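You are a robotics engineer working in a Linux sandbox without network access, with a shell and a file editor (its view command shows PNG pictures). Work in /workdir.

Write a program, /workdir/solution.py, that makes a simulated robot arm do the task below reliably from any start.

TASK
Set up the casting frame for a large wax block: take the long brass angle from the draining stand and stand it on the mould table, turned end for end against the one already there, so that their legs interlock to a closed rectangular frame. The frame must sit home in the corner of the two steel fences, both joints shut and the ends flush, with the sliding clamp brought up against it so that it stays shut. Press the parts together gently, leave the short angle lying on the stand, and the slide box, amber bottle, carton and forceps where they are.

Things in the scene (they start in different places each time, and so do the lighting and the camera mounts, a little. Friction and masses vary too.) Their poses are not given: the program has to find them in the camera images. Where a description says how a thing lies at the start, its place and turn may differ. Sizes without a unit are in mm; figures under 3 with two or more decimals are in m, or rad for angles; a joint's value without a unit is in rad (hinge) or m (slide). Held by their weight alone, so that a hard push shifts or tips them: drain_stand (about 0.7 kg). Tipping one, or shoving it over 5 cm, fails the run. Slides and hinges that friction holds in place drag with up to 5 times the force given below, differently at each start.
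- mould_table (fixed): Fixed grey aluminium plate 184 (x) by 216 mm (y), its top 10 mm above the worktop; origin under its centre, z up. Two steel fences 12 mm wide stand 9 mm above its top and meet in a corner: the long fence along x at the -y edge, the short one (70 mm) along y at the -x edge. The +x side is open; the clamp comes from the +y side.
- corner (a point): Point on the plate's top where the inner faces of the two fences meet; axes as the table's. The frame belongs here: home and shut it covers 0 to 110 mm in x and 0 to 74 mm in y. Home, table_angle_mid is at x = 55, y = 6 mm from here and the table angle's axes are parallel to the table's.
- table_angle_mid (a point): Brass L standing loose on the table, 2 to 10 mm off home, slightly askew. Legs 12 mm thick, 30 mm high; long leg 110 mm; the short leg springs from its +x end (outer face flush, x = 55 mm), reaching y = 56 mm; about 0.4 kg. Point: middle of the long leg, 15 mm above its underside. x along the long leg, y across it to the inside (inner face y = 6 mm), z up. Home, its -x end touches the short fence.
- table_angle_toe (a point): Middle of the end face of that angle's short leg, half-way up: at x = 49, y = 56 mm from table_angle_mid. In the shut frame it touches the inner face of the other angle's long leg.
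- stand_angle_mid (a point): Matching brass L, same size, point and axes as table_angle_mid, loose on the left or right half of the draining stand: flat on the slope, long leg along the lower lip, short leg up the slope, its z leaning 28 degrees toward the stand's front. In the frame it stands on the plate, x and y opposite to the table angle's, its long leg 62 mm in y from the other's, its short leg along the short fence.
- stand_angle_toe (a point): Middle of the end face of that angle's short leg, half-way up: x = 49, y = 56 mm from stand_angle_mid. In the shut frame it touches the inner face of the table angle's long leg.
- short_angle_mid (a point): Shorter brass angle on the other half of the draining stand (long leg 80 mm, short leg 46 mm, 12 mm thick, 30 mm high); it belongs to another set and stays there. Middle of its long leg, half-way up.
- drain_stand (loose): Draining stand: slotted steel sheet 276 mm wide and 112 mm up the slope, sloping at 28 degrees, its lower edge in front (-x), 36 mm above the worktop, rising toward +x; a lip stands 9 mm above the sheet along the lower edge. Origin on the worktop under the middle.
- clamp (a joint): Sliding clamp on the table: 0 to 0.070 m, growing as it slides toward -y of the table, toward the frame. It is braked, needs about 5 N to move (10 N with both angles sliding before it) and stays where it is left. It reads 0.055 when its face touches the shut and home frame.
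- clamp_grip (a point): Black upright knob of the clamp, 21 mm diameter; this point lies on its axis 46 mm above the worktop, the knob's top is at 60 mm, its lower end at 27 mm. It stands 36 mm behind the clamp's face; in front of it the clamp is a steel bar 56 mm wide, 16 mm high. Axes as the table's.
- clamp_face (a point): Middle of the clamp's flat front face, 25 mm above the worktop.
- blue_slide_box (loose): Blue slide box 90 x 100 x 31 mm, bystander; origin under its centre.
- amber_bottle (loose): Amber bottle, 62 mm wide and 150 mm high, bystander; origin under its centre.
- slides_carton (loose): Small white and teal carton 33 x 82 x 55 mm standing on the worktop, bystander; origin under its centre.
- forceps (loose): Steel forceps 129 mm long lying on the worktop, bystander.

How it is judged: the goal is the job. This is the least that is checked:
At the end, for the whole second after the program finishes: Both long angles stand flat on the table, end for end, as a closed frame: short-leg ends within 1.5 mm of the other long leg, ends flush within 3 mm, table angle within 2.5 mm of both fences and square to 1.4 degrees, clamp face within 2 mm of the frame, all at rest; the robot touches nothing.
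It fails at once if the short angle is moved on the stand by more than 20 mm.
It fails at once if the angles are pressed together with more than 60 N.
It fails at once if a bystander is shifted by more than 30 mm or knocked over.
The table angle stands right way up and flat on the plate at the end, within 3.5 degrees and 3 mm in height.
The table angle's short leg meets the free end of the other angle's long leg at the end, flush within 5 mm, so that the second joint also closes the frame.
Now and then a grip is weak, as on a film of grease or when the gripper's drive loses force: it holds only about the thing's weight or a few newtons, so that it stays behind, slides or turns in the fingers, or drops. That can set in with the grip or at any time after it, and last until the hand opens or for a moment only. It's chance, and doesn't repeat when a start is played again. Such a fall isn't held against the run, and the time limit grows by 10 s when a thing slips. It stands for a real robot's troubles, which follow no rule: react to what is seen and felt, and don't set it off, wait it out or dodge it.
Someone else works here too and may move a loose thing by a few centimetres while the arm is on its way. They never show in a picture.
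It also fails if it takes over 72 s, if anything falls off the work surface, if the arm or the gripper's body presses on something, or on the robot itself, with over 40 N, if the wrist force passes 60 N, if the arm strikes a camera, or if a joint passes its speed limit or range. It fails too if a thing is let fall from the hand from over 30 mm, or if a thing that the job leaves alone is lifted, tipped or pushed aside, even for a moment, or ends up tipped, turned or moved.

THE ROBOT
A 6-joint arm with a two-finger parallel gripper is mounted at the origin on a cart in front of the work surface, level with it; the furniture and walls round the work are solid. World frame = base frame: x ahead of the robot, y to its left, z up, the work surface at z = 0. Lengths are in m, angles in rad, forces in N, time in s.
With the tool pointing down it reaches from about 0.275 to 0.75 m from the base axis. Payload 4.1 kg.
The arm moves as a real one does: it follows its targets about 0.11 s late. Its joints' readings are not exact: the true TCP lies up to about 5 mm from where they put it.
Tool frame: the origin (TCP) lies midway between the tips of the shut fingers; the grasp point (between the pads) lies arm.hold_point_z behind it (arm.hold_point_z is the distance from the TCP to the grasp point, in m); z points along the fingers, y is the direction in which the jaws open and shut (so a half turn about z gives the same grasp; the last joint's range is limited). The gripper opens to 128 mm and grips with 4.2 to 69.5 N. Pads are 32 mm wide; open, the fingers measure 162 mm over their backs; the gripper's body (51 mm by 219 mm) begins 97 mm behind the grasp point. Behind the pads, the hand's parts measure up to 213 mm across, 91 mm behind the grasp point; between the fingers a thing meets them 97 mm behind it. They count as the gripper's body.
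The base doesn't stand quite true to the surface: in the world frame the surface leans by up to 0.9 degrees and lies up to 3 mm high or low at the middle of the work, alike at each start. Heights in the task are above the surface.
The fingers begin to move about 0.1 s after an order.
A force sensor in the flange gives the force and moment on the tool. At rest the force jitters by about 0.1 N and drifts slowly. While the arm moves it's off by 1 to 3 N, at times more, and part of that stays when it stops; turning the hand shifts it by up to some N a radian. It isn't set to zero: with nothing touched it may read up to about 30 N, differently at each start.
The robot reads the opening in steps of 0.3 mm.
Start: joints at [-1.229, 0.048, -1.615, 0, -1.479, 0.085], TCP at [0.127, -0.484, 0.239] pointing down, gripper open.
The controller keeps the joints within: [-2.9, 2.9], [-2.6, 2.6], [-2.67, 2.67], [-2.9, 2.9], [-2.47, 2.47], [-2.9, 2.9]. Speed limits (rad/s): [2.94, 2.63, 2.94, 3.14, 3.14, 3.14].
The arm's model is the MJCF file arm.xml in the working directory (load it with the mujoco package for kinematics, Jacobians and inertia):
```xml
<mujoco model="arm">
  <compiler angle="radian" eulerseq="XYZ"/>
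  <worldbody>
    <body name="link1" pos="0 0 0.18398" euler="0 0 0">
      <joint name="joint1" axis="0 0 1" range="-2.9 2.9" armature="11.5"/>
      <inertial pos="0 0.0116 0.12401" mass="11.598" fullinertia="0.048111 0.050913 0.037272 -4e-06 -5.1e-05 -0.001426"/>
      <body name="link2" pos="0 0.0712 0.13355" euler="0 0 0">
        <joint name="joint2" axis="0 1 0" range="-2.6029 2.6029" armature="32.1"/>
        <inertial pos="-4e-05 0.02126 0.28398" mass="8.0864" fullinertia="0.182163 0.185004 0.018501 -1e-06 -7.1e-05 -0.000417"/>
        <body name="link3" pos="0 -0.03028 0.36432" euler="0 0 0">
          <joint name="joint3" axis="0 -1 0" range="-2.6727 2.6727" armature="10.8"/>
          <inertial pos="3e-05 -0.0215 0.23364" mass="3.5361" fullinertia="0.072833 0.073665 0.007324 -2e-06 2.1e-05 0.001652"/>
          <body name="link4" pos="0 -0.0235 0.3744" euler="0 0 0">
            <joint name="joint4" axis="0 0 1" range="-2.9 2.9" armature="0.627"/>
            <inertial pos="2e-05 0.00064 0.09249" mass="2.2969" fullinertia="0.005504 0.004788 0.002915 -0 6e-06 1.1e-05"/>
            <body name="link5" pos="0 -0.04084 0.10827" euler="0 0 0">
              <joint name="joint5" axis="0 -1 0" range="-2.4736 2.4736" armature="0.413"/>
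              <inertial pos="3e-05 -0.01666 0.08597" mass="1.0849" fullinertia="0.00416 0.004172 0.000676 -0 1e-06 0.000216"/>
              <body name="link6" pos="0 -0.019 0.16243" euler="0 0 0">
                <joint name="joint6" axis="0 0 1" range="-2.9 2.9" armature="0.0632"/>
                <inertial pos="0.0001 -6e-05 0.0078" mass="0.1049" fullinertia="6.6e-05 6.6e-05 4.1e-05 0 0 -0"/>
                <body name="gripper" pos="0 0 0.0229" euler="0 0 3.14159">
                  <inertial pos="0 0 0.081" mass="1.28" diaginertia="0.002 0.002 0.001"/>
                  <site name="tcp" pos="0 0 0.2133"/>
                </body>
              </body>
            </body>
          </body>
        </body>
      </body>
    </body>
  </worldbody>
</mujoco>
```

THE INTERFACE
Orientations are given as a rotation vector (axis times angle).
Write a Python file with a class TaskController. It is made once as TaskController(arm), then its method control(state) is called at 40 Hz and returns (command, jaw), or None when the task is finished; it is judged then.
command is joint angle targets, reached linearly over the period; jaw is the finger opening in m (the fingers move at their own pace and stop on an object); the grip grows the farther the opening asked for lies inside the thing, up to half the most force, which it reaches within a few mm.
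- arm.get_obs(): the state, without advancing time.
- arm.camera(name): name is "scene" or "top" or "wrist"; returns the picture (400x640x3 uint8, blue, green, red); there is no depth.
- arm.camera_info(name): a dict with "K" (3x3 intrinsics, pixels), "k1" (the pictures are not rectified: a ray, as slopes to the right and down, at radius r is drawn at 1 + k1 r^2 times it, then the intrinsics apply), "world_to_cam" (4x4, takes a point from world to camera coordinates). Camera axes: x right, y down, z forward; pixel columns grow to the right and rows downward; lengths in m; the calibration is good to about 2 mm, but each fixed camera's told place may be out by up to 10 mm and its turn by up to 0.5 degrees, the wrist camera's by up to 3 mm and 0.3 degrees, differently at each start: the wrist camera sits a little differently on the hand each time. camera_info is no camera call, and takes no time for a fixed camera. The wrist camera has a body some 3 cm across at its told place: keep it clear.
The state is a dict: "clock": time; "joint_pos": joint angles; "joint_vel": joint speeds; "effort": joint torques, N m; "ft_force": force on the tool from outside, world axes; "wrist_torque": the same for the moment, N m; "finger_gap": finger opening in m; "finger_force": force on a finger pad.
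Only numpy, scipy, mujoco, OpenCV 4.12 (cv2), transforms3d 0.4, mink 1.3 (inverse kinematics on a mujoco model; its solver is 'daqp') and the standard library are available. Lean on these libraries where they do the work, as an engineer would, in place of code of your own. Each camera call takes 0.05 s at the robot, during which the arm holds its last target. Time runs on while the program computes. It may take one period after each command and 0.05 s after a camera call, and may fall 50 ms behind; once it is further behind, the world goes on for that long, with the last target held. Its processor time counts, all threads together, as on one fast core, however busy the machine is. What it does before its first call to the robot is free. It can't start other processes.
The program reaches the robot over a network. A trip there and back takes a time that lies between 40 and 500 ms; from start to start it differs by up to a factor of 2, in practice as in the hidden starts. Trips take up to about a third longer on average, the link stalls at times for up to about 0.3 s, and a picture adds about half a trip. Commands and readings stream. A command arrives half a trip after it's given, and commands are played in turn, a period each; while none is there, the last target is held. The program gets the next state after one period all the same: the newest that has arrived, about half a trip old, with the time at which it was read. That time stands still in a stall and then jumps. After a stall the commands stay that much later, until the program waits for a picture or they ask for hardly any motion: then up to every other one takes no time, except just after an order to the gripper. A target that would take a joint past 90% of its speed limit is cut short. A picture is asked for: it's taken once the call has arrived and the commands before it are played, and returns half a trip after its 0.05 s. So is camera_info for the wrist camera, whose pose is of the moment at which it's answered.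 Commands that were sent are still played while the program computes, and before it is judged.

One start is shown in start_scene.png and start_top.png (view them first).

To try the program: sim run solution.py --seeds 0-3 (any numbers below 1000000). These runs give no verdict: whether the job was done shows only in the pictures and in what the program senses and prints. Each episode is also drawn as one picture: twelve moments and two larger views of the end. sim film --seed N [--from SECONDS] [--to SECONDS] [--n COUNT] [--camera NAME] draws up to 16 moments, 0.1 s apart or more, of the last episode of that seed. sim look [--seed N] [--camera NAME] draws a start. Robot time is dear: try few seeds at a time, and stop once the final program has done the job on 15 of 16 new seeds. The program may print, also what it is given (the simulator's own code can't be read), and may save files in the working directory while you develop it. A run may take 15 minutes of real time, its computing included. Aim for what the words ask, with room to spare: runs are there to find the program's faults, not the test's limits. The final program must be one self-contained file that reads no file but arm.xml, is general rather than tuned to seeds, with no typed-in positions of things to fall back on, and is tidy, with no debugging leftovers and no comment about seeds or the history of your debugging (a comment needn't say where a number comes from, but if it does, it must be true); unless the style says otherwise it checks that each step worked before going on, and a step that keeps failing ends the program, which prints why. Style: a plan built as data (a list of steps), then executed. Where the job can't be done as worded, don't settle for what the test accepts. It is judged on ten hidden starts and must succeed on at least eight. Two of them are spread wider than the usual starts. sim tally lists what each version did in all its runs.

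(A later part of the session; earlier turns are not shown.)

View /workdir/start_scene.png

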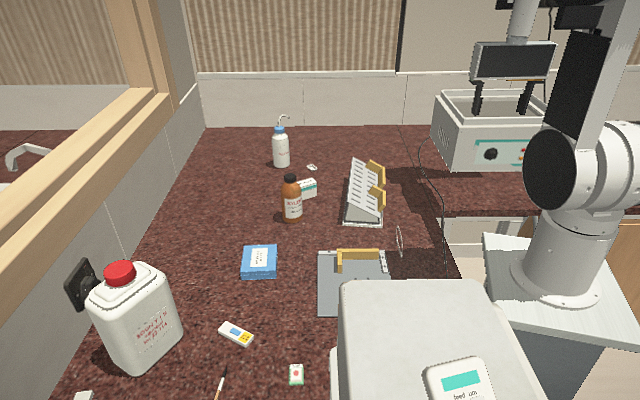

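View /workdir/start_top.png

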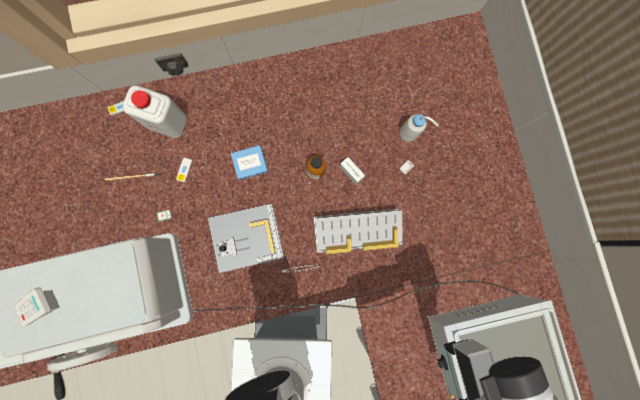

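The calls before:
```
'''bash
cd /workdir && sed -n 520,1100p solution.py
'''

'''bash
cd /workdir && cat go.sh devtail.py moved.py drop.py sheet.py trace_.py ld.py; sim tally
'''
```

```text
        self.robot = robot
        self.table = None       # pose of the fences' corner
        self.stand = None
        self.angles = {}        # poses of the "table" and the "long" angle
        self.knob_y = None
        self.grip = None        # pose of the hand on the angle that it holds
        self.lost = False       # the long angle is only known to be somewhere near its last pose

    # ---- what is known

    def clamp(self):
        return CLAMP, self.table @ pose(KNOB_X, self.knob_y)

    def obstacles(self, name):
        """Everything known but the named angle, as (shape, pose)."""
        slope = self.stand @ ON_SLOPE
        things = [(PLATE, self.table), (FENCES, self.table), self.clamp(), (SHEET, slope), (LIP, slope)]
        return things + [(ANGLE, T) for other, T in self.angles.items() if other != name]

    def over_stand(self, T, margin=0.0):
        return meet(at_height(T, 0.05)[None, :3, 3], [(STAND_ROOM, self.stand)], margin)

    def off_home(self, name):
        """Largest distances in x and in y of the angle's corners from their places in the frame."""
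        shift = apply(inv(self.table) @ self.angles[name], ANGLE.corners) - apply(HOME[name], ANGLE.corners)
        return np.abs(shift).max((0, 1))[:2]

    def is_home(self, name):
        return self.off_home(name).max() < HOME_WITHIN

    def long_angle_delivered(self):
        """Whether the long angle stands on the plate where it can be slid home."""
        T = inv(self.table) @ self.angles["long"]
        x, y, z = offset(HOME["long"], T)[:3] / MM
        return (self.robot.jaw != JAW_GRIP and -3 < x < 65 and -3 < y < 45 and abs(z) < 4
                and tilt_of(T) < 4 * DEG and abs(yaw_of(inv(HOME["long"]) @ T)) < 20 * DEG)

    def require_home(self, name):
        if not self.is_home(name):
            raise StepFailed(f"the {name} angle is {(self.off_home(name) / MM).round(1)} mm off home")

    def knob_when_shut(self):
        return apply(inv(self.table) @ self.angles["long"], (0, -THICKNESS / 2, 0))[1] + KNOB_TO_FACE

    # ---- measuring

    def measure_table(self, view, hiders=(), reach=12 * MM):
        table = view.search([(PLATE, "steel", 1)], [self.table], reach)[0][1]
        table, share = view.fit(PLATE, "steel", table, spread(10, 5, 1, 3), [(FENCES, table), self.robot.hand, *hiders])
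        if share < GOOD_FIT:
            raise StepFailed("the mould table's outline isn't clear in the wrist picture")
        self.table = table

    def measure_standing(self, view, name, ground, places=None):
        """Measure an angle that stands on the plane z = 0 of ground; returns whether it does.

        It is looked for round the given places (x, y, turn) on that plane, or round its last pose.
        """
        last = inv(ground) @ self.angles[name]
        places = places or [(*last[:2, 3], yaw_of(last))]
        hiders = seen_in(ground, [*self.obstacles(name)[1:], self.robot.hand])
        for reach, turns in ((12 * MM, [0]), (55 * MM, range(-30, 31, 6))):
            guesses = [pose(x, y, 15 * MM, rz=turn + a * DEG) for x, y, turn in places for a in turns]
            T, share = view.within(ground).locate_angle(guesses, reach, spread(10, 0.5, 0.2, 4), hiders, tries=2)
            if share > 0.8:
                break
        if share > GOOD_FIT:
            self.angles[name] = ground @ T
        return share > GOOD_FIT

    def measure_knob(self, view):
        view = view.within(self.table)
        found = view.search([(KNOB, "black", 1)], [pose(KNOB_X, 135 * MM)], 40 * MM)[0][1]
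        T, share = view.fit(KNOB, "black", pose(KNOB_X, found[1, 3]), spread(3, 0.1, 0.01, 0.01), radii=(4, 2, 2))
        if share < 0.5 or abs(T[0, 3] - KNOB_X) > 4 * MM:
            raise StepFailed("the clamp's knob isn't to be seen")
        self.knob_y = T[1, 3]

    def measure_in_hand(self, view):
        """Refine the grip from a picture of the held angle, and check that it hasn't slid in the pads."""
        tcp, expected = self.robot.tcp, inv(self.grip)
        hiders = seen_in(tcp, [self.robot.hand, (ANGLE, self.angles["table"])])
        T, share = view.within(tcp).fit(ANGLE, "brass", expected, spread(3, 3, 0.3, 0.5), hiders)
        if share < GOOD_FIT or np.linalg.norm(offset(expected, T)[:3]) > 7 * MM:
            raise StepFailed("the long angle has slid in the hand")
        self.grip = inv(at_height(T, expected[2, 3]))       # its depth is known better from the pick

    def view_table(self):
        """Take the picture that shows the whole mould table."""
        self.robot.jaw = JAW_WIDE
        yield from self.robot.travel(self.table @ pose(15 * MM, 75 * MM, 100 * MM) @ DOWN)
        return (yield from self.robot.look())

    def inspect(self, *names):
        """Measure the table, the clamp and the named angles on it."""
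        view = yield from self.view_table()
        self.measure_table(view)
        self.measure_knob(view)
        for name in names:
            if not self.measure_standing(view, name, self.table):
                self.lost |= name == "long"
                raise StepFailed(f"the {name} angle doesn't stand on the plate")
            view.ignore_angle(self.angles[name])

    def confirm_on_table(self, view, name):
        self.measure_table(view)
        return self.measure_standing(view, name, self.table)

    def confirm_long_angle(self, view, name):
        """Measure the long angle anew from close by; on the stand its height and tilt are known."""
        view.ignore_angle(self.angles["table"])
        leeway = spread(10, 4, 3, 4) if self.lost else spread(10, 0.7, 0.2, 2)
        T, share = view.locate_angle([self.angles[name]], 10 * MM, leeway, [*self.obstacles(name), self.robot.hand])
        if share > GOOD_FIT:
            self.angles[name] = T
        return share > GOOD_FIT

    def find_on_stand(self):
        """Measure the stand, which may have been moved; returns whether the long angle lies on it."""
        robot = self.robot
        for _ in range(3):
            last = self.stand @ ON_SLOPE
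            usual, reverse = (last @ pose(y=35 * MM, rz=a) @ pose(-50 * MM, 0, 170 * MM) @ DOWN for a in (np.pi, 0))
            yield from robot.travel(usual if robot.reaches(usual) else reverse)
            view = yield from robot.look()
            view.ignore_angle(self.angles["table"])
            guesses = [turned(last, a * DEG) for a in range(-24, 25, 3)]
            slope = view.search([(SHEET, "steel", 1), (ALONG_LIP, "brass", 0.5)], guesses, 70 * MM)[0][1]
            slope, share = view.fit(SHEET, "steel", slope, spread(10, 3, 0.5, 3),
                                    [robot.hand, (LOWER_SHEET, slope)], radii=(10, 6, 4, 2, 2))
            if share < 0.5:
                return False
            self.stand = slope @ inv(ON_SLOPE)
            if view.in_picture(apply(slope, SHEET.corners[0]), 6).all():    # its length gives its distance
                break
        return self.measure_standing(view, "long", slope, [(x * MM, 6 * MM, 0) for x in (-66, 66)])

    def find_fallen(self, x, y):
        """Look for the long angle, in any attitude, round a place; returns whether it is there."""
        robot, spot = self.robot, pose(x, y, 0.02)
        yield from robot.travel(pose(x, y, 0.16, rz=np.arctan2(y, x)) @ pose(-0.05) @ DOWN)
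        view = yield from robot.look()
        if np.linalg.norm(offset(spot, self.angles["table"])[:2]) < 0.18:
            self.measure_standing(view, "table", self.table)
        view.ignore_angle(self.angles["table"])
        grounds = [spot] + [pose(x, y, 0.055, rx=SLOPE, rz=yaw_of(self.stand))] * int(self.over_stand(spot, 0.06))
        guesses = [ground @ pose(rx=roll * DEG, rz=a * DEG)
                   for ground in grounds for roll in (0, 90, 180) for a in range(0, 360, 15)]
        leeway = spread(15, 15, 12, 10)
        T, _ = view.locate_angle(guesses, 0.11, leeway, [robot.hand], tries=8)
        T, share = view.locate_angle([T], 0, leeway, [robot.hand, *self.obstacles("long")[1:]])
        if share > GOOD_FIT:
            self.angles["long"] = T
        return share > GOOD_FIT

    # ---- handling an angle

    def choose_grip(self, name, grips):
        """The first of the hand poses, with an opening, that is in reach and leaves the fingers room."""
        things = self.obstacles(name)
        hands = {opening * MM: fingers(opening * MM).points for opening in (34, 26, 19)}
        for grip, (opening, points) in itertools.product(grips, hands.items()):
            hand = self.angles[name] @ grip
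            points = apply(hand, points)
            if points[:, 2].min() > 4 * MM and self.robot.reaches(hand) and not meet(points, things, 2 * MM):
                return grip, opening
        raise StepFailed(f"the hand can't get at the {name} angle")

    def long_leg_grips(self, name, along):
        """Grips across the long leg, best first. The reversed ones are for the wrist's limited range."""
        return [pose(min(along + x * MM, 22 * MM), 0, up * MM, rz=yaw_of(HOME[name]) + reverse) @ DOWN
                for reverse in (0, np.pi) for x in (0, -10, 10, -20, -30) for up in (-0.5, 2, 5)]

    def delivery_turn(self):
        """How far askew the gripped long angle must be set down for the wrist to stay in range."""
        for turn in np.array([0, 8, -8, 16, -16, 24, -24]) * DEG:
            places = [self.table @ pose(x * MM, y * MM) @ HOME["long"] for x, y in ((0, 0), (60, 0), (0, 40))]
            if all(self.robot.reaches(turned(T, turn) @ self.grip) for T in places):
                return turn
        raise StepFailed("the arm can't bring the long angle to its place")

    def grasp(self, name, grips, confirm):
        """Grip an angle, once confirm(view, name) has measured it again from just above."""
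        robot = self.robot
        self.grip, robot.jaw = self.choose_grip(name, grips)
        planned = self.angles[name] @ self.grip
        yield from robot.travel(planned @ pose(z=-40 * MM))
        seen = confirm((yield from robot.look()), name)
        goal = self.angles[name] @ self.grip
        if not seen or np.linalg.norm(goal[:3, 3] - planned[:3, 3]) > 8 * MM:
            raise StepFailed(f"the {name} angle has moved")
        yield from robot.move((goal @ pose(z=-30 * MM), 0.08), (goal @ pose(z=-5 * MM), 0.08), (goal, 0.025), force=15)
        yield from robot.set_jaw(JAW_GRIP)
        yield from robot.settle(0.1)
        if abs(robot.state["finger_gap"] - THICKNESS) > 2 * MM:
            raise StepFailed(f"the fingers didn't close on the {name} angle")
        slide = (inv(goal) @ robot.tcp)[:3, 3]
        self.grip = self.grip @ pose(slide[0], 0, slide[2])

    def release(self):
        yield from self.robot.set_jaw(26 * MM)
        yield from self.robot.move((self.robot.target @ pose(z=-50 * MM), 0.15), blend=0.45, force=np.inf)

    def let_go(self):
        """After a failure: set down whatever the hand holds, and back away from anything it is on."""
        robot = self.robot
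        if robot.holding and robot.force[2] < 2 * TOUCH_FORCE:
            yield from robot.lower(robot.target[2, 3] - 6 * MM)
        if robot.jaw == JAW_GRIP:
            yield from self.release()
        elif robot.target[2, 3] < 0.1:
            yield from robot.move((robot.target @ pose(z=-40 * MM), 0.15), blend=0.45, force=np.inf)

    def move_held(self, *legs, **options):
        """Take the gripped long angle through poses, each (pose, speed), watching the grip."""
        robot = self.robot
        self.lost = True
        try:
            yield from robot.move(*[(T @ self.grip, speed) for T, speed in legs],
                                  until=lambda: not robot.holding, **options)
        finally:
            self.angles["long"] = robot.tcp @ inv(self.grip)
        if not robot.holding:
            raise StepFailed("the long angle slipped out of the hand")

    def carry(self, end):
        """Lift the gripped long angle and take it to end, as low as is free and round the stand."""
        def upright(x, y, z):
            return lowest_at(pose(x - end[0, 3], y - end[1, 3]) @ turned(end, yaw_of(start) - yaw_of(end)), z)

        def free(way):
            things = [(STAND_ROOM, self.stand), self.clamp()]
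            for A, B in itertools.pairwise(T @ self.grip for T in way):
                swing = heading_of(B) - wrist_turn(B) - heading_of(A) + wrist_turn(A)
                for delta in np.linspace(0, np.r_[offset(A, B)[:3], 0, 0, swing], 25):
                    if meet(apply(moved(A, delta) @ inv(self.grip), ANGLE.points[::4]), things, 4 * MM):
                        return False
            return True

        start, (low, high) = self.angles["long"], CARRY_Z
        bottom = apply(start, ANGLE.corners)[..., 2].min()
        lifted = lowest_at(start, max(low, bottom + 22 * MM))
        along = apply(inv(self.stand), start[:3, 3])[0]
        on_stand = self.over_stand(start) and bottom > 0.025
        clear = upright(*(apply(self.stand, (along, -0.09, 0)) if on_stand else start[:3, 3])[:2], low)
        side = np.sign(apply(inv(self.stand), end[:3, 3])[0])
        corner = upright(*apply(self.stand, (0.24 * side, -0.09, 0))[:2], low)
        ways = [way for way in ([clear, end], [clear, corner, end]) if free(way)]
        way = ways[0] if ways else [upright(*start[:2, 3], high), lowest_at(end, high), end]
        yield from self.move_held((lifted, 0.08), blend=BRISK, force=40)
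        yield from self.move_held(*[(T, 0.22) for T in way])

    def press_home(self, name):
        """Slide the gripped angle into the corner just above the plate, press it there and let go."""
        def held_at(x, y):
            return self.table @ pose(x, y, HOVER) @ HOME[name] @ self.grip

        robot, near = self.robot, 2.5 * MM
        x, y, _ = apply(inv(self.table), robot.target[:3, 3]) - apply(inv(self.table), held_at(0, 0)[:3, 3])
        yield from robot.move((at_height(robot.target, held_at(x, y)[2, 3]), 0.02), (held_at(max(x, near), near), 0.03),
                              (held_at(near, near), 0.03), (held_at(-PRESS[0], -PRESS[1]), 0.012), blend=0.45, force=40)
        yield from robot.hold(0.2)
        self.angles[name] = self.table @ HOME[name]
        yield from self.release()

    def seat(self, name):
        """Bring an angle that stands on the plate home."""
        along = -18 * MM if name == "table" else BALANCE_X
        yield from self.grasp(name, self.long_leg_grips(name, along), self.confirm_on_table)
        yield from self.press_home(name)

    def roll_long_angle(self):
        """One stage of righting the fallen angle, holding its short leg.

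        It is first laid on the plate as it is. There the hand has room to lean, and rolls it past
        its balance onto the next side.
        """
        T = self.angles["long"]
        roll = np.arctan2(T[2, 1], T[2, 2]) % (2 * np.pi)
        if abs(T[2, 0]) > 0.6 or roll > 220 * DEG:
            raise StepFailed("the long angle lies in a way that the hand can't right")
        spot = self.table @ pose(62 * MM, 84 * MM, rz=np.pi)
        there = np.linalg.norm(offset(spot, T)[:2]) < 30 * MM and abs(yaw_of(inv(spot) @ T)) < 25 * DEG
        lean, turn = (30 * DEG, 65 * DEG) if there else (0, 0)
        grips = [pose(49 * MM, 34 * MM) @ pose(rx=lean - roll) @ pose(rz=a * DEG) @ DOWN for a in (90, -90)]
        grips.sort(key=lambda grip: -(T @ grip)[:2, 0] @ T[:2, 3])
        yield from self.grasp("long", grips, self.confirm_long_angle)
        end = spot @ pose(rx=(np.pi if roll > 135 * DEG else np.pi / 2) - turn)
        if there:
            yield from self.move_held((lowest_at(self.angles["long"], CARRY_Z[0]), 0.1), blend=BRISK, force=40)
            yield from self.move_held((lowest_at(end, CARRY_Z[0]), 0.22))
        else:
            yield from self.carry(lowest_at(end, CARRY_Z[0]))
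        yield from self.move_held((lowest_at(end, spot[2, 3] + 8 * MM), 0.12))
        yield from self.robot.lower(8 * MM)
        yield from self.robot.set_jaw(34 * MM)
        yield from self.release()

    def finger_at(self, y, z=36 * MM):
        """Hand pose with the pad of one finger at y, on the clamp's track; the other is a bit higher."""
        return self.table @ pose(KNOB_X + 8 * MM, y, z, rx=-2 * DEG) @ pose(y=-self.robot.jaw / 2) @ DOWN

    def open_clamp(self):
        """Push the knob back with the back of a finger."""
        robot = self.robot
        robot.jaw = 20 * MM
        before = self.knob_y - 32 * MM
        yield from robot.move((self.finger_at(before, 65 * MM), 0.2))
        yield from robot.move((self.finger_at(before), 0.08))
        yield from robot.move((self.finger_at(130 * MM), 0.025), force=45)
        yield from robot.move((self.finger_at(118 * MM), 0.04), (self.finger_at(118 * MM, 70 * MM), 0.1),
                              blend=BRISK, force=np.inf)

    # ---- the steps

    def survey(self):
        """Find the table and the stand roughly, in the top camera."""
        arm = self.robot.arm
        lens = arm.camera_info("top")
        view = View(arm.camera("top"), lens, inv(lens["world_to_cam"]))
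        turns = [pose(*view.point_at(view.size / 2, 0), rz=a * DEG) for a in range(0, 360, 10)]

        score, table = view.search([(PLATE, "steel", 1), (NEAR_HOME, "brass", 0.5)],
                                   [T @ pose(-74 * MM, -90 * MM, PLATE_TOP) for T in turns], 0.5)[0]
        if score < 0.6:
            raise StepFailed("the mould table isn't in the top picture")
        self.table, _ = view.fit(PLATE, "steel", table, spread(10, 0.1, 0.01, 6), radii=(5, 3, 2))

        score, slope = view.search([(SHEET, "steel", 1), (ALONG_LIP, "brass", 0.5)],
                                   [T @ pose(y=-50 * MM) @ ON_SLOPE for T in turns], 0.5)[0]
        if score < 0.5:
            raise StepFailed("the draining stand isn't in the top picture")
        self.stand = slope @ inv(ON_SLOPE)
        self.angles["long"] = slope @ pose(y=6 * MM, z=15 * MM)
        yield

    def calibrate_camera(self):
        """Correct the wrist camera's told place by the fingertips it sees, then measure the table."""
        robot = self.robot
        view = yield from self.view_table()
        seen, share = view.within(robot.tcp).fit(fingers(JAW_WIDE), "black", TIPS_AS_SEEN, spread(3, 4, 0.05, 0.3))
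        if share < 0.3:
            raise StepFailed("the fingertips aren't clear in the wrist picture")
        robot.mount = TIPS_AS_SEEN @ inv(seen) @ robot.mount
        view.cam = robot.tcp @ robot.mount
        self.measure_table(view, reach=35 * MM)
        self.stand = self.table @ at_height(inv(self.table) @ self.stand, -PLATE_TOP)
        self.measure_knob(view)
        self.angles["table"] = self.table @ pose(5 * MM, 5 * MM) @ HOME["table"]
        if not self.measure_standing(view, "table", self.table):
            raise StepFailed("there is no angle on the mould table")

    def seat_table_angle(self):
        if not self.is_home("table"):
            yield from self.seat("table")

    def check_table_angle(self):
        yield from self.inspect("table")
        self.require_home("table")

    def find_long_angle(self):
        """Look on the stand if that is where it was; else round its last place, then along the way."""
        self.robot.jaw = JAW_WIDE
        last = self.angles["long"]
        if self.over_stand(last) and (yield from self.find_on_stand()):
            self.lost = False
            return
        self.lost = True
        start, end = apply(self.stand, (0, -0.05, 0)), self.table[:3, 3]
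        for spot in (last[:3, 3], (start + end) / 2, start):
            if (yield from self.find_fallen(*spot[:2])):
                return
        raise StepFailed("the long angle isn't to be seen")

    def right_long_angle(self):
        for stage in itertools.count():
            if tilt_of(self.angles["long"]) < 40 * DEG:
                return
            if stage == 3:
                raise StepFailed("the long angle still isn't the right way up")
            yield from self.roll_long_angle()
            yield from self.find_long_angle()

    def pick_long_angle(self):
        yield from self.grasp("long", self.long_leg_grips("long", BALANCE_X), self.confirm_long_angle)

    def carry_long_angle(self):
        """Carry the angle to above its place, and measure the table and how it sits in the hand."""
        above = turned(self.table @ pose(14 * MM, 7 * MM) @ HOME["long"], self.delivery_turn())
        yield from self.carry(lowest_at(above, CARRY_Z[0]))
        view = yield from self.robot.look()
        self.angles["long"] = self.robot.tcp @ inv(self.grip)
        if not self.robot.holding:
            raise StepFailed("the long angle slipped out of the hand")
        self.measure_table(view, [(ANGLE, self.angles["long"])])
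        self.measure_in_hand(view)
        self.angles["long"] = self.robot.tcp @ inv(self.grip)
        view.ignore_angle(self.angles["long"])
        self.measure_standing(view, "table", self.table)

    def place_long_angle(self):
        """Lower the angle a little off its place and press it home.

        If it has to be askew, or the table angle is out of place, it is only set down for now.
        """
        robot, things, turn = self.robot, self.obstacles("long")[1:], self.delivery_turn()
        outline = np.vstack([ANGLE.points, apply(self.grip, fingers(26 * MM).points)])
        spots = (turned(self.table @ pose(x * MM, y * MM) @ HOME["long"], turn)
                 for x in (4, 15, 30, 45, 60) for y in range(4, 41, 3))
        spot = next((T for T in spots if not meet(apply(T, outline), things, 2.5 * MM)), None)
        if spot is None:
            raise StepFailed("there is no room for the long angle on the plate")
        yield from self.move_held((spot @ pose(z=44 * MM), 0.08), (spot @ pose(z=12 * MM), 0.08))
        if (yield from robot.lower(12 * MM - HOVER)):
            height = (inv(spot) @ robot.target)[2, 3] - HOVER
            if height - self.grip[2, 3] > 7 * MM:
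                raise StepFailed("the long angle came down on something")
            self.grip[2, 3] = height
        self.angles["long"], self.lost = spot, False
        ready = turn == 0 and self.off_home("table").max() < 3 * MM
        yield from self.press_home("long") if ready else self.release()

    def check_frame(self):
        yield from self.inspect("table", "long")

    def square_frame(self):
        """Seat whichever angle is off home, until both are home."""
        for _ in range(4):
            astray = [name for name in ("table", "long") if not self.is_home(name)]
            if not astray:
                return
            print(f"Seating the {astray[0]} angle again, {(self.off_home(astray[0]) / MM).round(1)} mm off home.")
            yield from self.open_clamp() if self.knob_y < 138 * MM else self.seat(astray[0])
            yield from self.check_frame()
        self.require_home("table")
        self.require_home("long")

    def close_clamp(self):
        """Push the knob with one finger of the wide open hand, so the hand's body stays over the plate.

        The clamp is first brought to just short of the frame, which shows its drag; then it is
        pushed on in small steps until the force rises above that.
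        """
        robot = self.robot

        def reading():
            return apply(inv(self.table) @ robot.tcp, (0, -robot.jaw / 2, 0))[1], robot.force @ self.table[:3, 1]

        shut, behind = self.knob_when_shut() + KNOB_RADIUS, self.knob_y + KNOB_RADIUS + 6 * MM
        yield from robot.move((self.finger_at(behind, 80 * MM), 0.15), (self.finger_at(behind), 0.08))
        aim = shut + 1.5 * MM
        yield from robot.move((self.finger_at(aim), 0.03), blend=0.45, force=45)
        yield from robot.settle()
        at, drag = reading()
        step = max(at - shut, 0) + 1.5 * MM
        for _ in range(4):
            aim -= step
            yield from robot.move((self.finger_at(aim), 0.01), blend=BRISK, force=48)
            yield from robot.settle()
            at, force = reading()
            if (force - drag > 5 and at < shut + MM) or force > 38 or at < shut - 2 * MM:
                break
            step = 1.2 * MM
        yield from robot.move((self.finger_at(at + 6 * MM), 0.04), (self.finger_at(at + 6 * MM, 65 * MM), 0.15),
                              blend=BRISK, force=np.inf)

    def check_result(self):
        yield from self.check_frame()
        self.require_home("table")
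        self.require_home("long")
        gap = self.knob_y - self.knob_when_shut()
        if gap > HOME_WITHIN:
            raise StepFailed(f"the clamp is {gap / MM:.1f} mm short of the frame")


# action: the step. resume_at: where to go on if it fails. tries: how often it may fail.
# unless: a condition under which it isn't needed.
Step = namedtuple("Step", "action resume_at tries unless", defaults=[None])

PLAN = [
    Step(Job.survey, resume_at=Job.survey, tries=3),
    Step(Job.calibrate_camera, resume_at=Job.calibrate_camera, tries=3),
    Step(Job.seat_table_angle, resume_at=Job.check_table_angle, tries=3),
    Step(Job.check_table_angle, resume_at=Job.seat_table_angle, tries=5),
    Step(Job.find_long_angle, resume_at=Job.find_long_angle, tries=4),
    Step(Job.right_long_angle, resume_at=Job.find_long_angle, tries=3),
    Step(Job.pick_long_angle, resume_at=Job.find_long_angle, tries=4, unless=Job.long_angle_delivered),
    Step(Job.carry_long_angle, resume_at=Job.find_long_angle, tries=4, unless=Job.long_angle_delivered),
    Step(Job.place_long_angle, resume_at=Job.find_long_angle, tries=3, unless=Job.long_angle_delivered),
    Step(Job.check_frame, resume_at=Job.find_long_angle, tries=3),
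    Step(Job.square_frame, resume_at=Job.check_frame, tries=3),
    Step(Job.close_clamp, resume_at=Job.check_result, tries=3),
    Step(Job.check_result, resume_at=Job.square_frame, tries=3),
]


class TaskController:
    def __init__(self, arm):
        self.robot = Robot(arm)
        self.job = Job(self.robot)
        self.running = self.execute(PLAN)

    def execute(self, plan):
        failures, index = Counter(), 0
        while index < len(plan):
            step = plan[index]
            try:
                if not (step.unless and step.unless(self.job)):
                    yield from step.action(self.job)
                index += 1
            except StepFailed as reason:
                failures[step] += 1
                print(f"{self.robot.state['clock']:.1f} s, {step.action.__name__}: {reason}.")
                with contextlib.suppress(StepFailed):
                    yield from self.job.let_go()
                if failures[step] >= step.tries:
                    print(f"Giving up: {step.action.__name__} failed {step.tries} times.")
                    return
                index = [other.action for other in plan].index(step.resume_at)
        print(f"{self.robot.state['clock']:.1f} s: the frame is home, shut and clamped.")

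    def control(self, state):
        self.robot.state = state
        try:
            next(self.running)
        except StopIteration:
            return None
        return self.robot.q, self.robot.jaw
```

```text
#!/bin/bash
cd /workdir; cat solution.py devtail.py $2 > dev.py; sim run dev.py --seeds $1

# ---------------- development wrapper
import pickle, time, os
np.set_printoptions(precision=2, suppress=True, linewidth=160)
def show(T): return np.r_[T[:3,3]*1000,Rotation.from_matrix(T[:3,:3]).as_euler('xyz',degrees=True)].round(2)
REC=[]; LOG=[]; FITS=[]
_vi=View.__init__
def vi(s,image,lens,cam):
    _vi(s,image,lens,cam); s.fits=[]; REC.append(dict(im=image,lens=lens,cam=cam,fits=s.fits,tag=TAG[0],st=ROB[0].state,mount=ROB[0].mount))
View.__init__=vi
_fit=View.fit
def fit(s,shape,colour,T,*a,**k):
    P,q=_fit(s,shape,colour,T,*a,**k)
    nm={id(ANGLE):'angle',id(PLATE):'plate',id(KNOB):'knob',id(SHEET):'sheet'}.get(id(shape),'fingers')
    s.fits.append((nm,P,q,s.cam,s.outline(shape,P,a[1] if len(a)>1 else ())[1]))
    if VERBOSE: print('     fit',nm,show(P),'%.2f'%q)
    return P,q
View.fit=fit
ST=[]; TAG=['']; ROB=[None]; VERBOSE=False
def dwrap(f):
    def g(job):
        TAG[0]=f.__name__
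        try: yield from f(job)
        finally:
            if f.__name__=='survey': ST[:]=[job.stand]
            if job.knob_y is not None and f.__name__ in('calibrate_camera','check_table_angle','check_frame','check_result','carry_long_angle','find_long_angle','pick_long_angle'):
                t=inv(job.table); n=f.__name__; sh=' '.join('%s%.2f'%(x[0][0],x[2]) for x in REC[-1]['fits'])
                if n=='calibrate_camera': o=('fingers',show(REC[-1]['fits'][0][1])[[0,1,2,5]],'table',show(job.table),'A',show(t@job.angles['table'])[[0,1,5]],'knob %.1f'%(job.knob_y*1e3))
                elif n=='check_table_angle': o=('A',show(t@job.angles['table'])[[0,1,5]])
                elif n.startswith('check'): o=('A',show(t@job.angles['table'])[[0,1,5]],'B',show(t@job.angles['long']@pose(rz=np.pi))[[0,1,5]],'knob %.1f'%(job.knob_y*1e3))
                elif n.startswith('carry'): o=('inhand',show(pose(rx=np.pi)@inv(job.grip)@pose(rz=np.pi)))
                else: o=('B',show(job.angles['long']),'on sheet',show(inv(job.stand@ON_SLOPE)@job.angles['long'])[[0,1,2,5]],'stand moved',show(inv(ST[0])@job.stand)[[0,1,2,5]])
                print('  [%.1f]'%job.robot.state['clock'],n,*o,sh)
    g.__name__=f.__name__; return g
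W={s.action:dwrap(s.action) for s in PLAN}
PLAN[:]=[Step(W[s.action],W[s.resume_at],*s[2:]) for s in PLAN]
_TC=TaskController
class TaskController(_TC):
    def __init__(s,arm):
        _TC.__init__(s,arm); ROB[0]=s.robot; s.name='/workdir/d/r_%d.pkl'%(time.time_ns()%10**11); s.n=s.i=s.j=0; print('  log',s.name)
    def control(s,st):
        s.n+=1
        try: out=_TC.control(s,st)
        except Exception:
            import traceback; print(traceback.format_exc()); out=None
        LOG.append((TAG[0],st,s.robot.q.copy(),s.robot.jaw))
        if out is None or s.n%8==0:
            with open(s.name,'ab') as f: pickle.dump((REC[s.i:],LOG[s.j:],s.job.table),f)
            s.i,s.j=len(REC),len(LOG)
        return out

def _ins(after,f):
    i=[s.action.__name__ for s in PLAN].index(after); PLAN.insert(i+1,Step(f,f,1))
DONE=set()
def wrong_stand(job):
    D=job.stand@pose(.04,-.03,rz=12*DEG)@inv(job.stand); job.stand=D@job.stand; job.angles['long']=D@job.angles['long']; yield
def shove_a(job):
    if 'a' in DONE: return
    DONE.add('a'); r=job.robot
    yield from job.grasp('table',job.long_leg_grips('table',0),job.confirm_on_table)
    yield from r.move((job.table@pose(.012,.024,.002)@HOME['table']@pose(rz=6*DEG)@job.grip,.05))
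    yield from job.release(); job.angles['table']=job.table@HOME['table']
def wrong_b(job):
    if 'b' in DONE: return
    DONE.add('b'); D=job.stand@pose(.028,.01)@inv(job.stand); job.stand=D@job.stand; job.angles['long']=D@job.angles['long']; yield
PLAN[:]=[s for s in PLAN if s.action.__name__ not in('seat_table_angle','check_table_angle')]
_ins('survey',wrong_stand); _ins('calibrate_camera',shove_a); _ins('right_long_angle',wrong_b)

DROP_AT=float(open('/workdir/drop_at').read())
_T2=TaskController
class TaskController(_T2):
    k=0; when=None
    def control(s,st):
        out=_T2.control(s,st)
        if out is None: return None
        if TAG[0]=='carry_long_angle' or s.k: s.k+=1
        if s.when is None and s.k:
            s.when=int(40*(DROP_AT if DROP_AT>0 else np.random.default_rng(time.time_ns()).uniform(.7,3.4))); print('  DROP after %.2f'%(s.when/40))
        if s.k and s.when<=s.k<s.when+8: return out[0],0.0135
        return out
import sys,pickle,cv2,numpy as np,glob,os
f=sys.argv[1] if len(sys.argv)>1 and sys.argv[1]!='-' else max(glob.glob('d/r_*.pkl'),key=os.path.getmtime)
from ld import load; REC,LOG,T=load(f)
idx=[int(a) for a in sys.argv[2:]] or range(1,len(REC))
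ims=[]; k=2
for i in idx:
    x=REC[i]; im=cv2.resize(x['im'][:292,120:520],None,fx=k,fy=k,interpolation=cv2.INTER_CUBIC)
    for nm,P,q,cam,uv in x['fits']:
        for p in uv: cv2.circle(im,tuple(np.int32((p-(120,0)+.5)*k*16-8)),12,(255,0,0) if q>.6 else (255,0,255),-1,cv2.LINE_AA,4)
    cv2.putText(im,'%d %s %.1f'%(i,x['tag'],x['st']['clock']),(5,22),0,.7,(0,255,0),2); ims.append(im)
while len(ims)%3: ims.append(0*ims[0])
cv2.imwrite('m.png',np.vstack([np.hstack(ims[i:i+3]) for i in range(0,len(ims),3)]))
import sys,pickle
from solution import *
exec(open('kin.py').read())
np.set_printoptions(precision=1)
from ld import load; REC,LOG,T=load(sys.argv[1]); a,b,k=map(float,sys.argv[2:5]); W=inv(T) if len(sys.argv)>5 else np.eye(4); f0=None
for i,(tag,st,q,j) in enumerate(LOG):
    if a<=st['clock']<=b and i%int(k)==0:
        if f0 is None: f0=st['ft_force']
        print(tag[:6],'%.2f'%st['clock'],(W@fk(q))[:3,3]*1000,(W@fk(st['joint_pos']))[:3,3]*1000,W[:3,:3]@(st['ft_force']-f0),'%.1f %.1f %.1f'%(j*1e3,st['finger_gap']*1e3,st['finger_force']))
import pickle
def load(f):
    R,L,T=[],[],None
    with open(f,'rb') as h:
        while True:
            try: r,l,T=pickle.load(h)
            except EOFError: return R,L,T
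            R+=r; L+=l
versions 1-3: 3 runs
version 4, dev.py: 1 runs, on seeds 2; peak wrist force 18 N, highest fall 1 mm, largest shift of a thing to be left alone 2 mm
version 5, dev.py: 4 runs, on seeds 3-6; peak wrist force 66 N, highest fall 21 mm, largest shift of a thing to be left alone 3 mm
version 6, dev.py: 2 runs, on seeds 5-6; peak wrist force 0 N, highest fall 0 mm, largest shift of a thing to be left alone 0 mm
version 7, dev.py: 2 runs, on seeds 5-6; peak wrist force 44 N, highest fall 0 mm, largest shift of a thing to be left alone 1 mm
version 8, dev.py: 4 runs, on seeds 7-10; peak wrist force 21 N, highest fall 3 mm, largest shift of a thing to be left alone 2 mm
version 9, dev.py: 4 runs, on seeds 8-9,11-12; peak wrist force 24 N, highest fall 2 mm, largest shift of a thing to be left alone 1 mm
version 10, dev.py: 4 runs, on seeds 12-15; peak wrist force 23 N, highest fall 1 mm, largest shift of a thing to be left alone 2 mm
version 11, dev.py: 2 runs, on seeds 16-17; peak wrist force 23 N, highest fall 32 mm, largest shift of a thing to be left alone 0 mm
version 12, dev.py: 1 runs, on seeds 18; peak wrist force 9 N, highest fall 0 mm, largest shift of a thing to be left alone 0 mm
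version 13, dev.py: 1 runs, on seeds 19; peak wrist force 18 N, highest fall 21 mm, largest shift of a thing to be left alone 1 mm
version 14, dev.py: 1 runs, on seeds 18; peak wrist force 40 N, highest fall 1 mm, largest shift of a thing to be left alone 0 mm
version 15, dev.py: 4 runs, on seeds 26,28-29,36; peak wrist force 25 N, highest fall 1 mm, largest shift of a thing to be left alone 1 mm
The program as it stands hasn't run.
```

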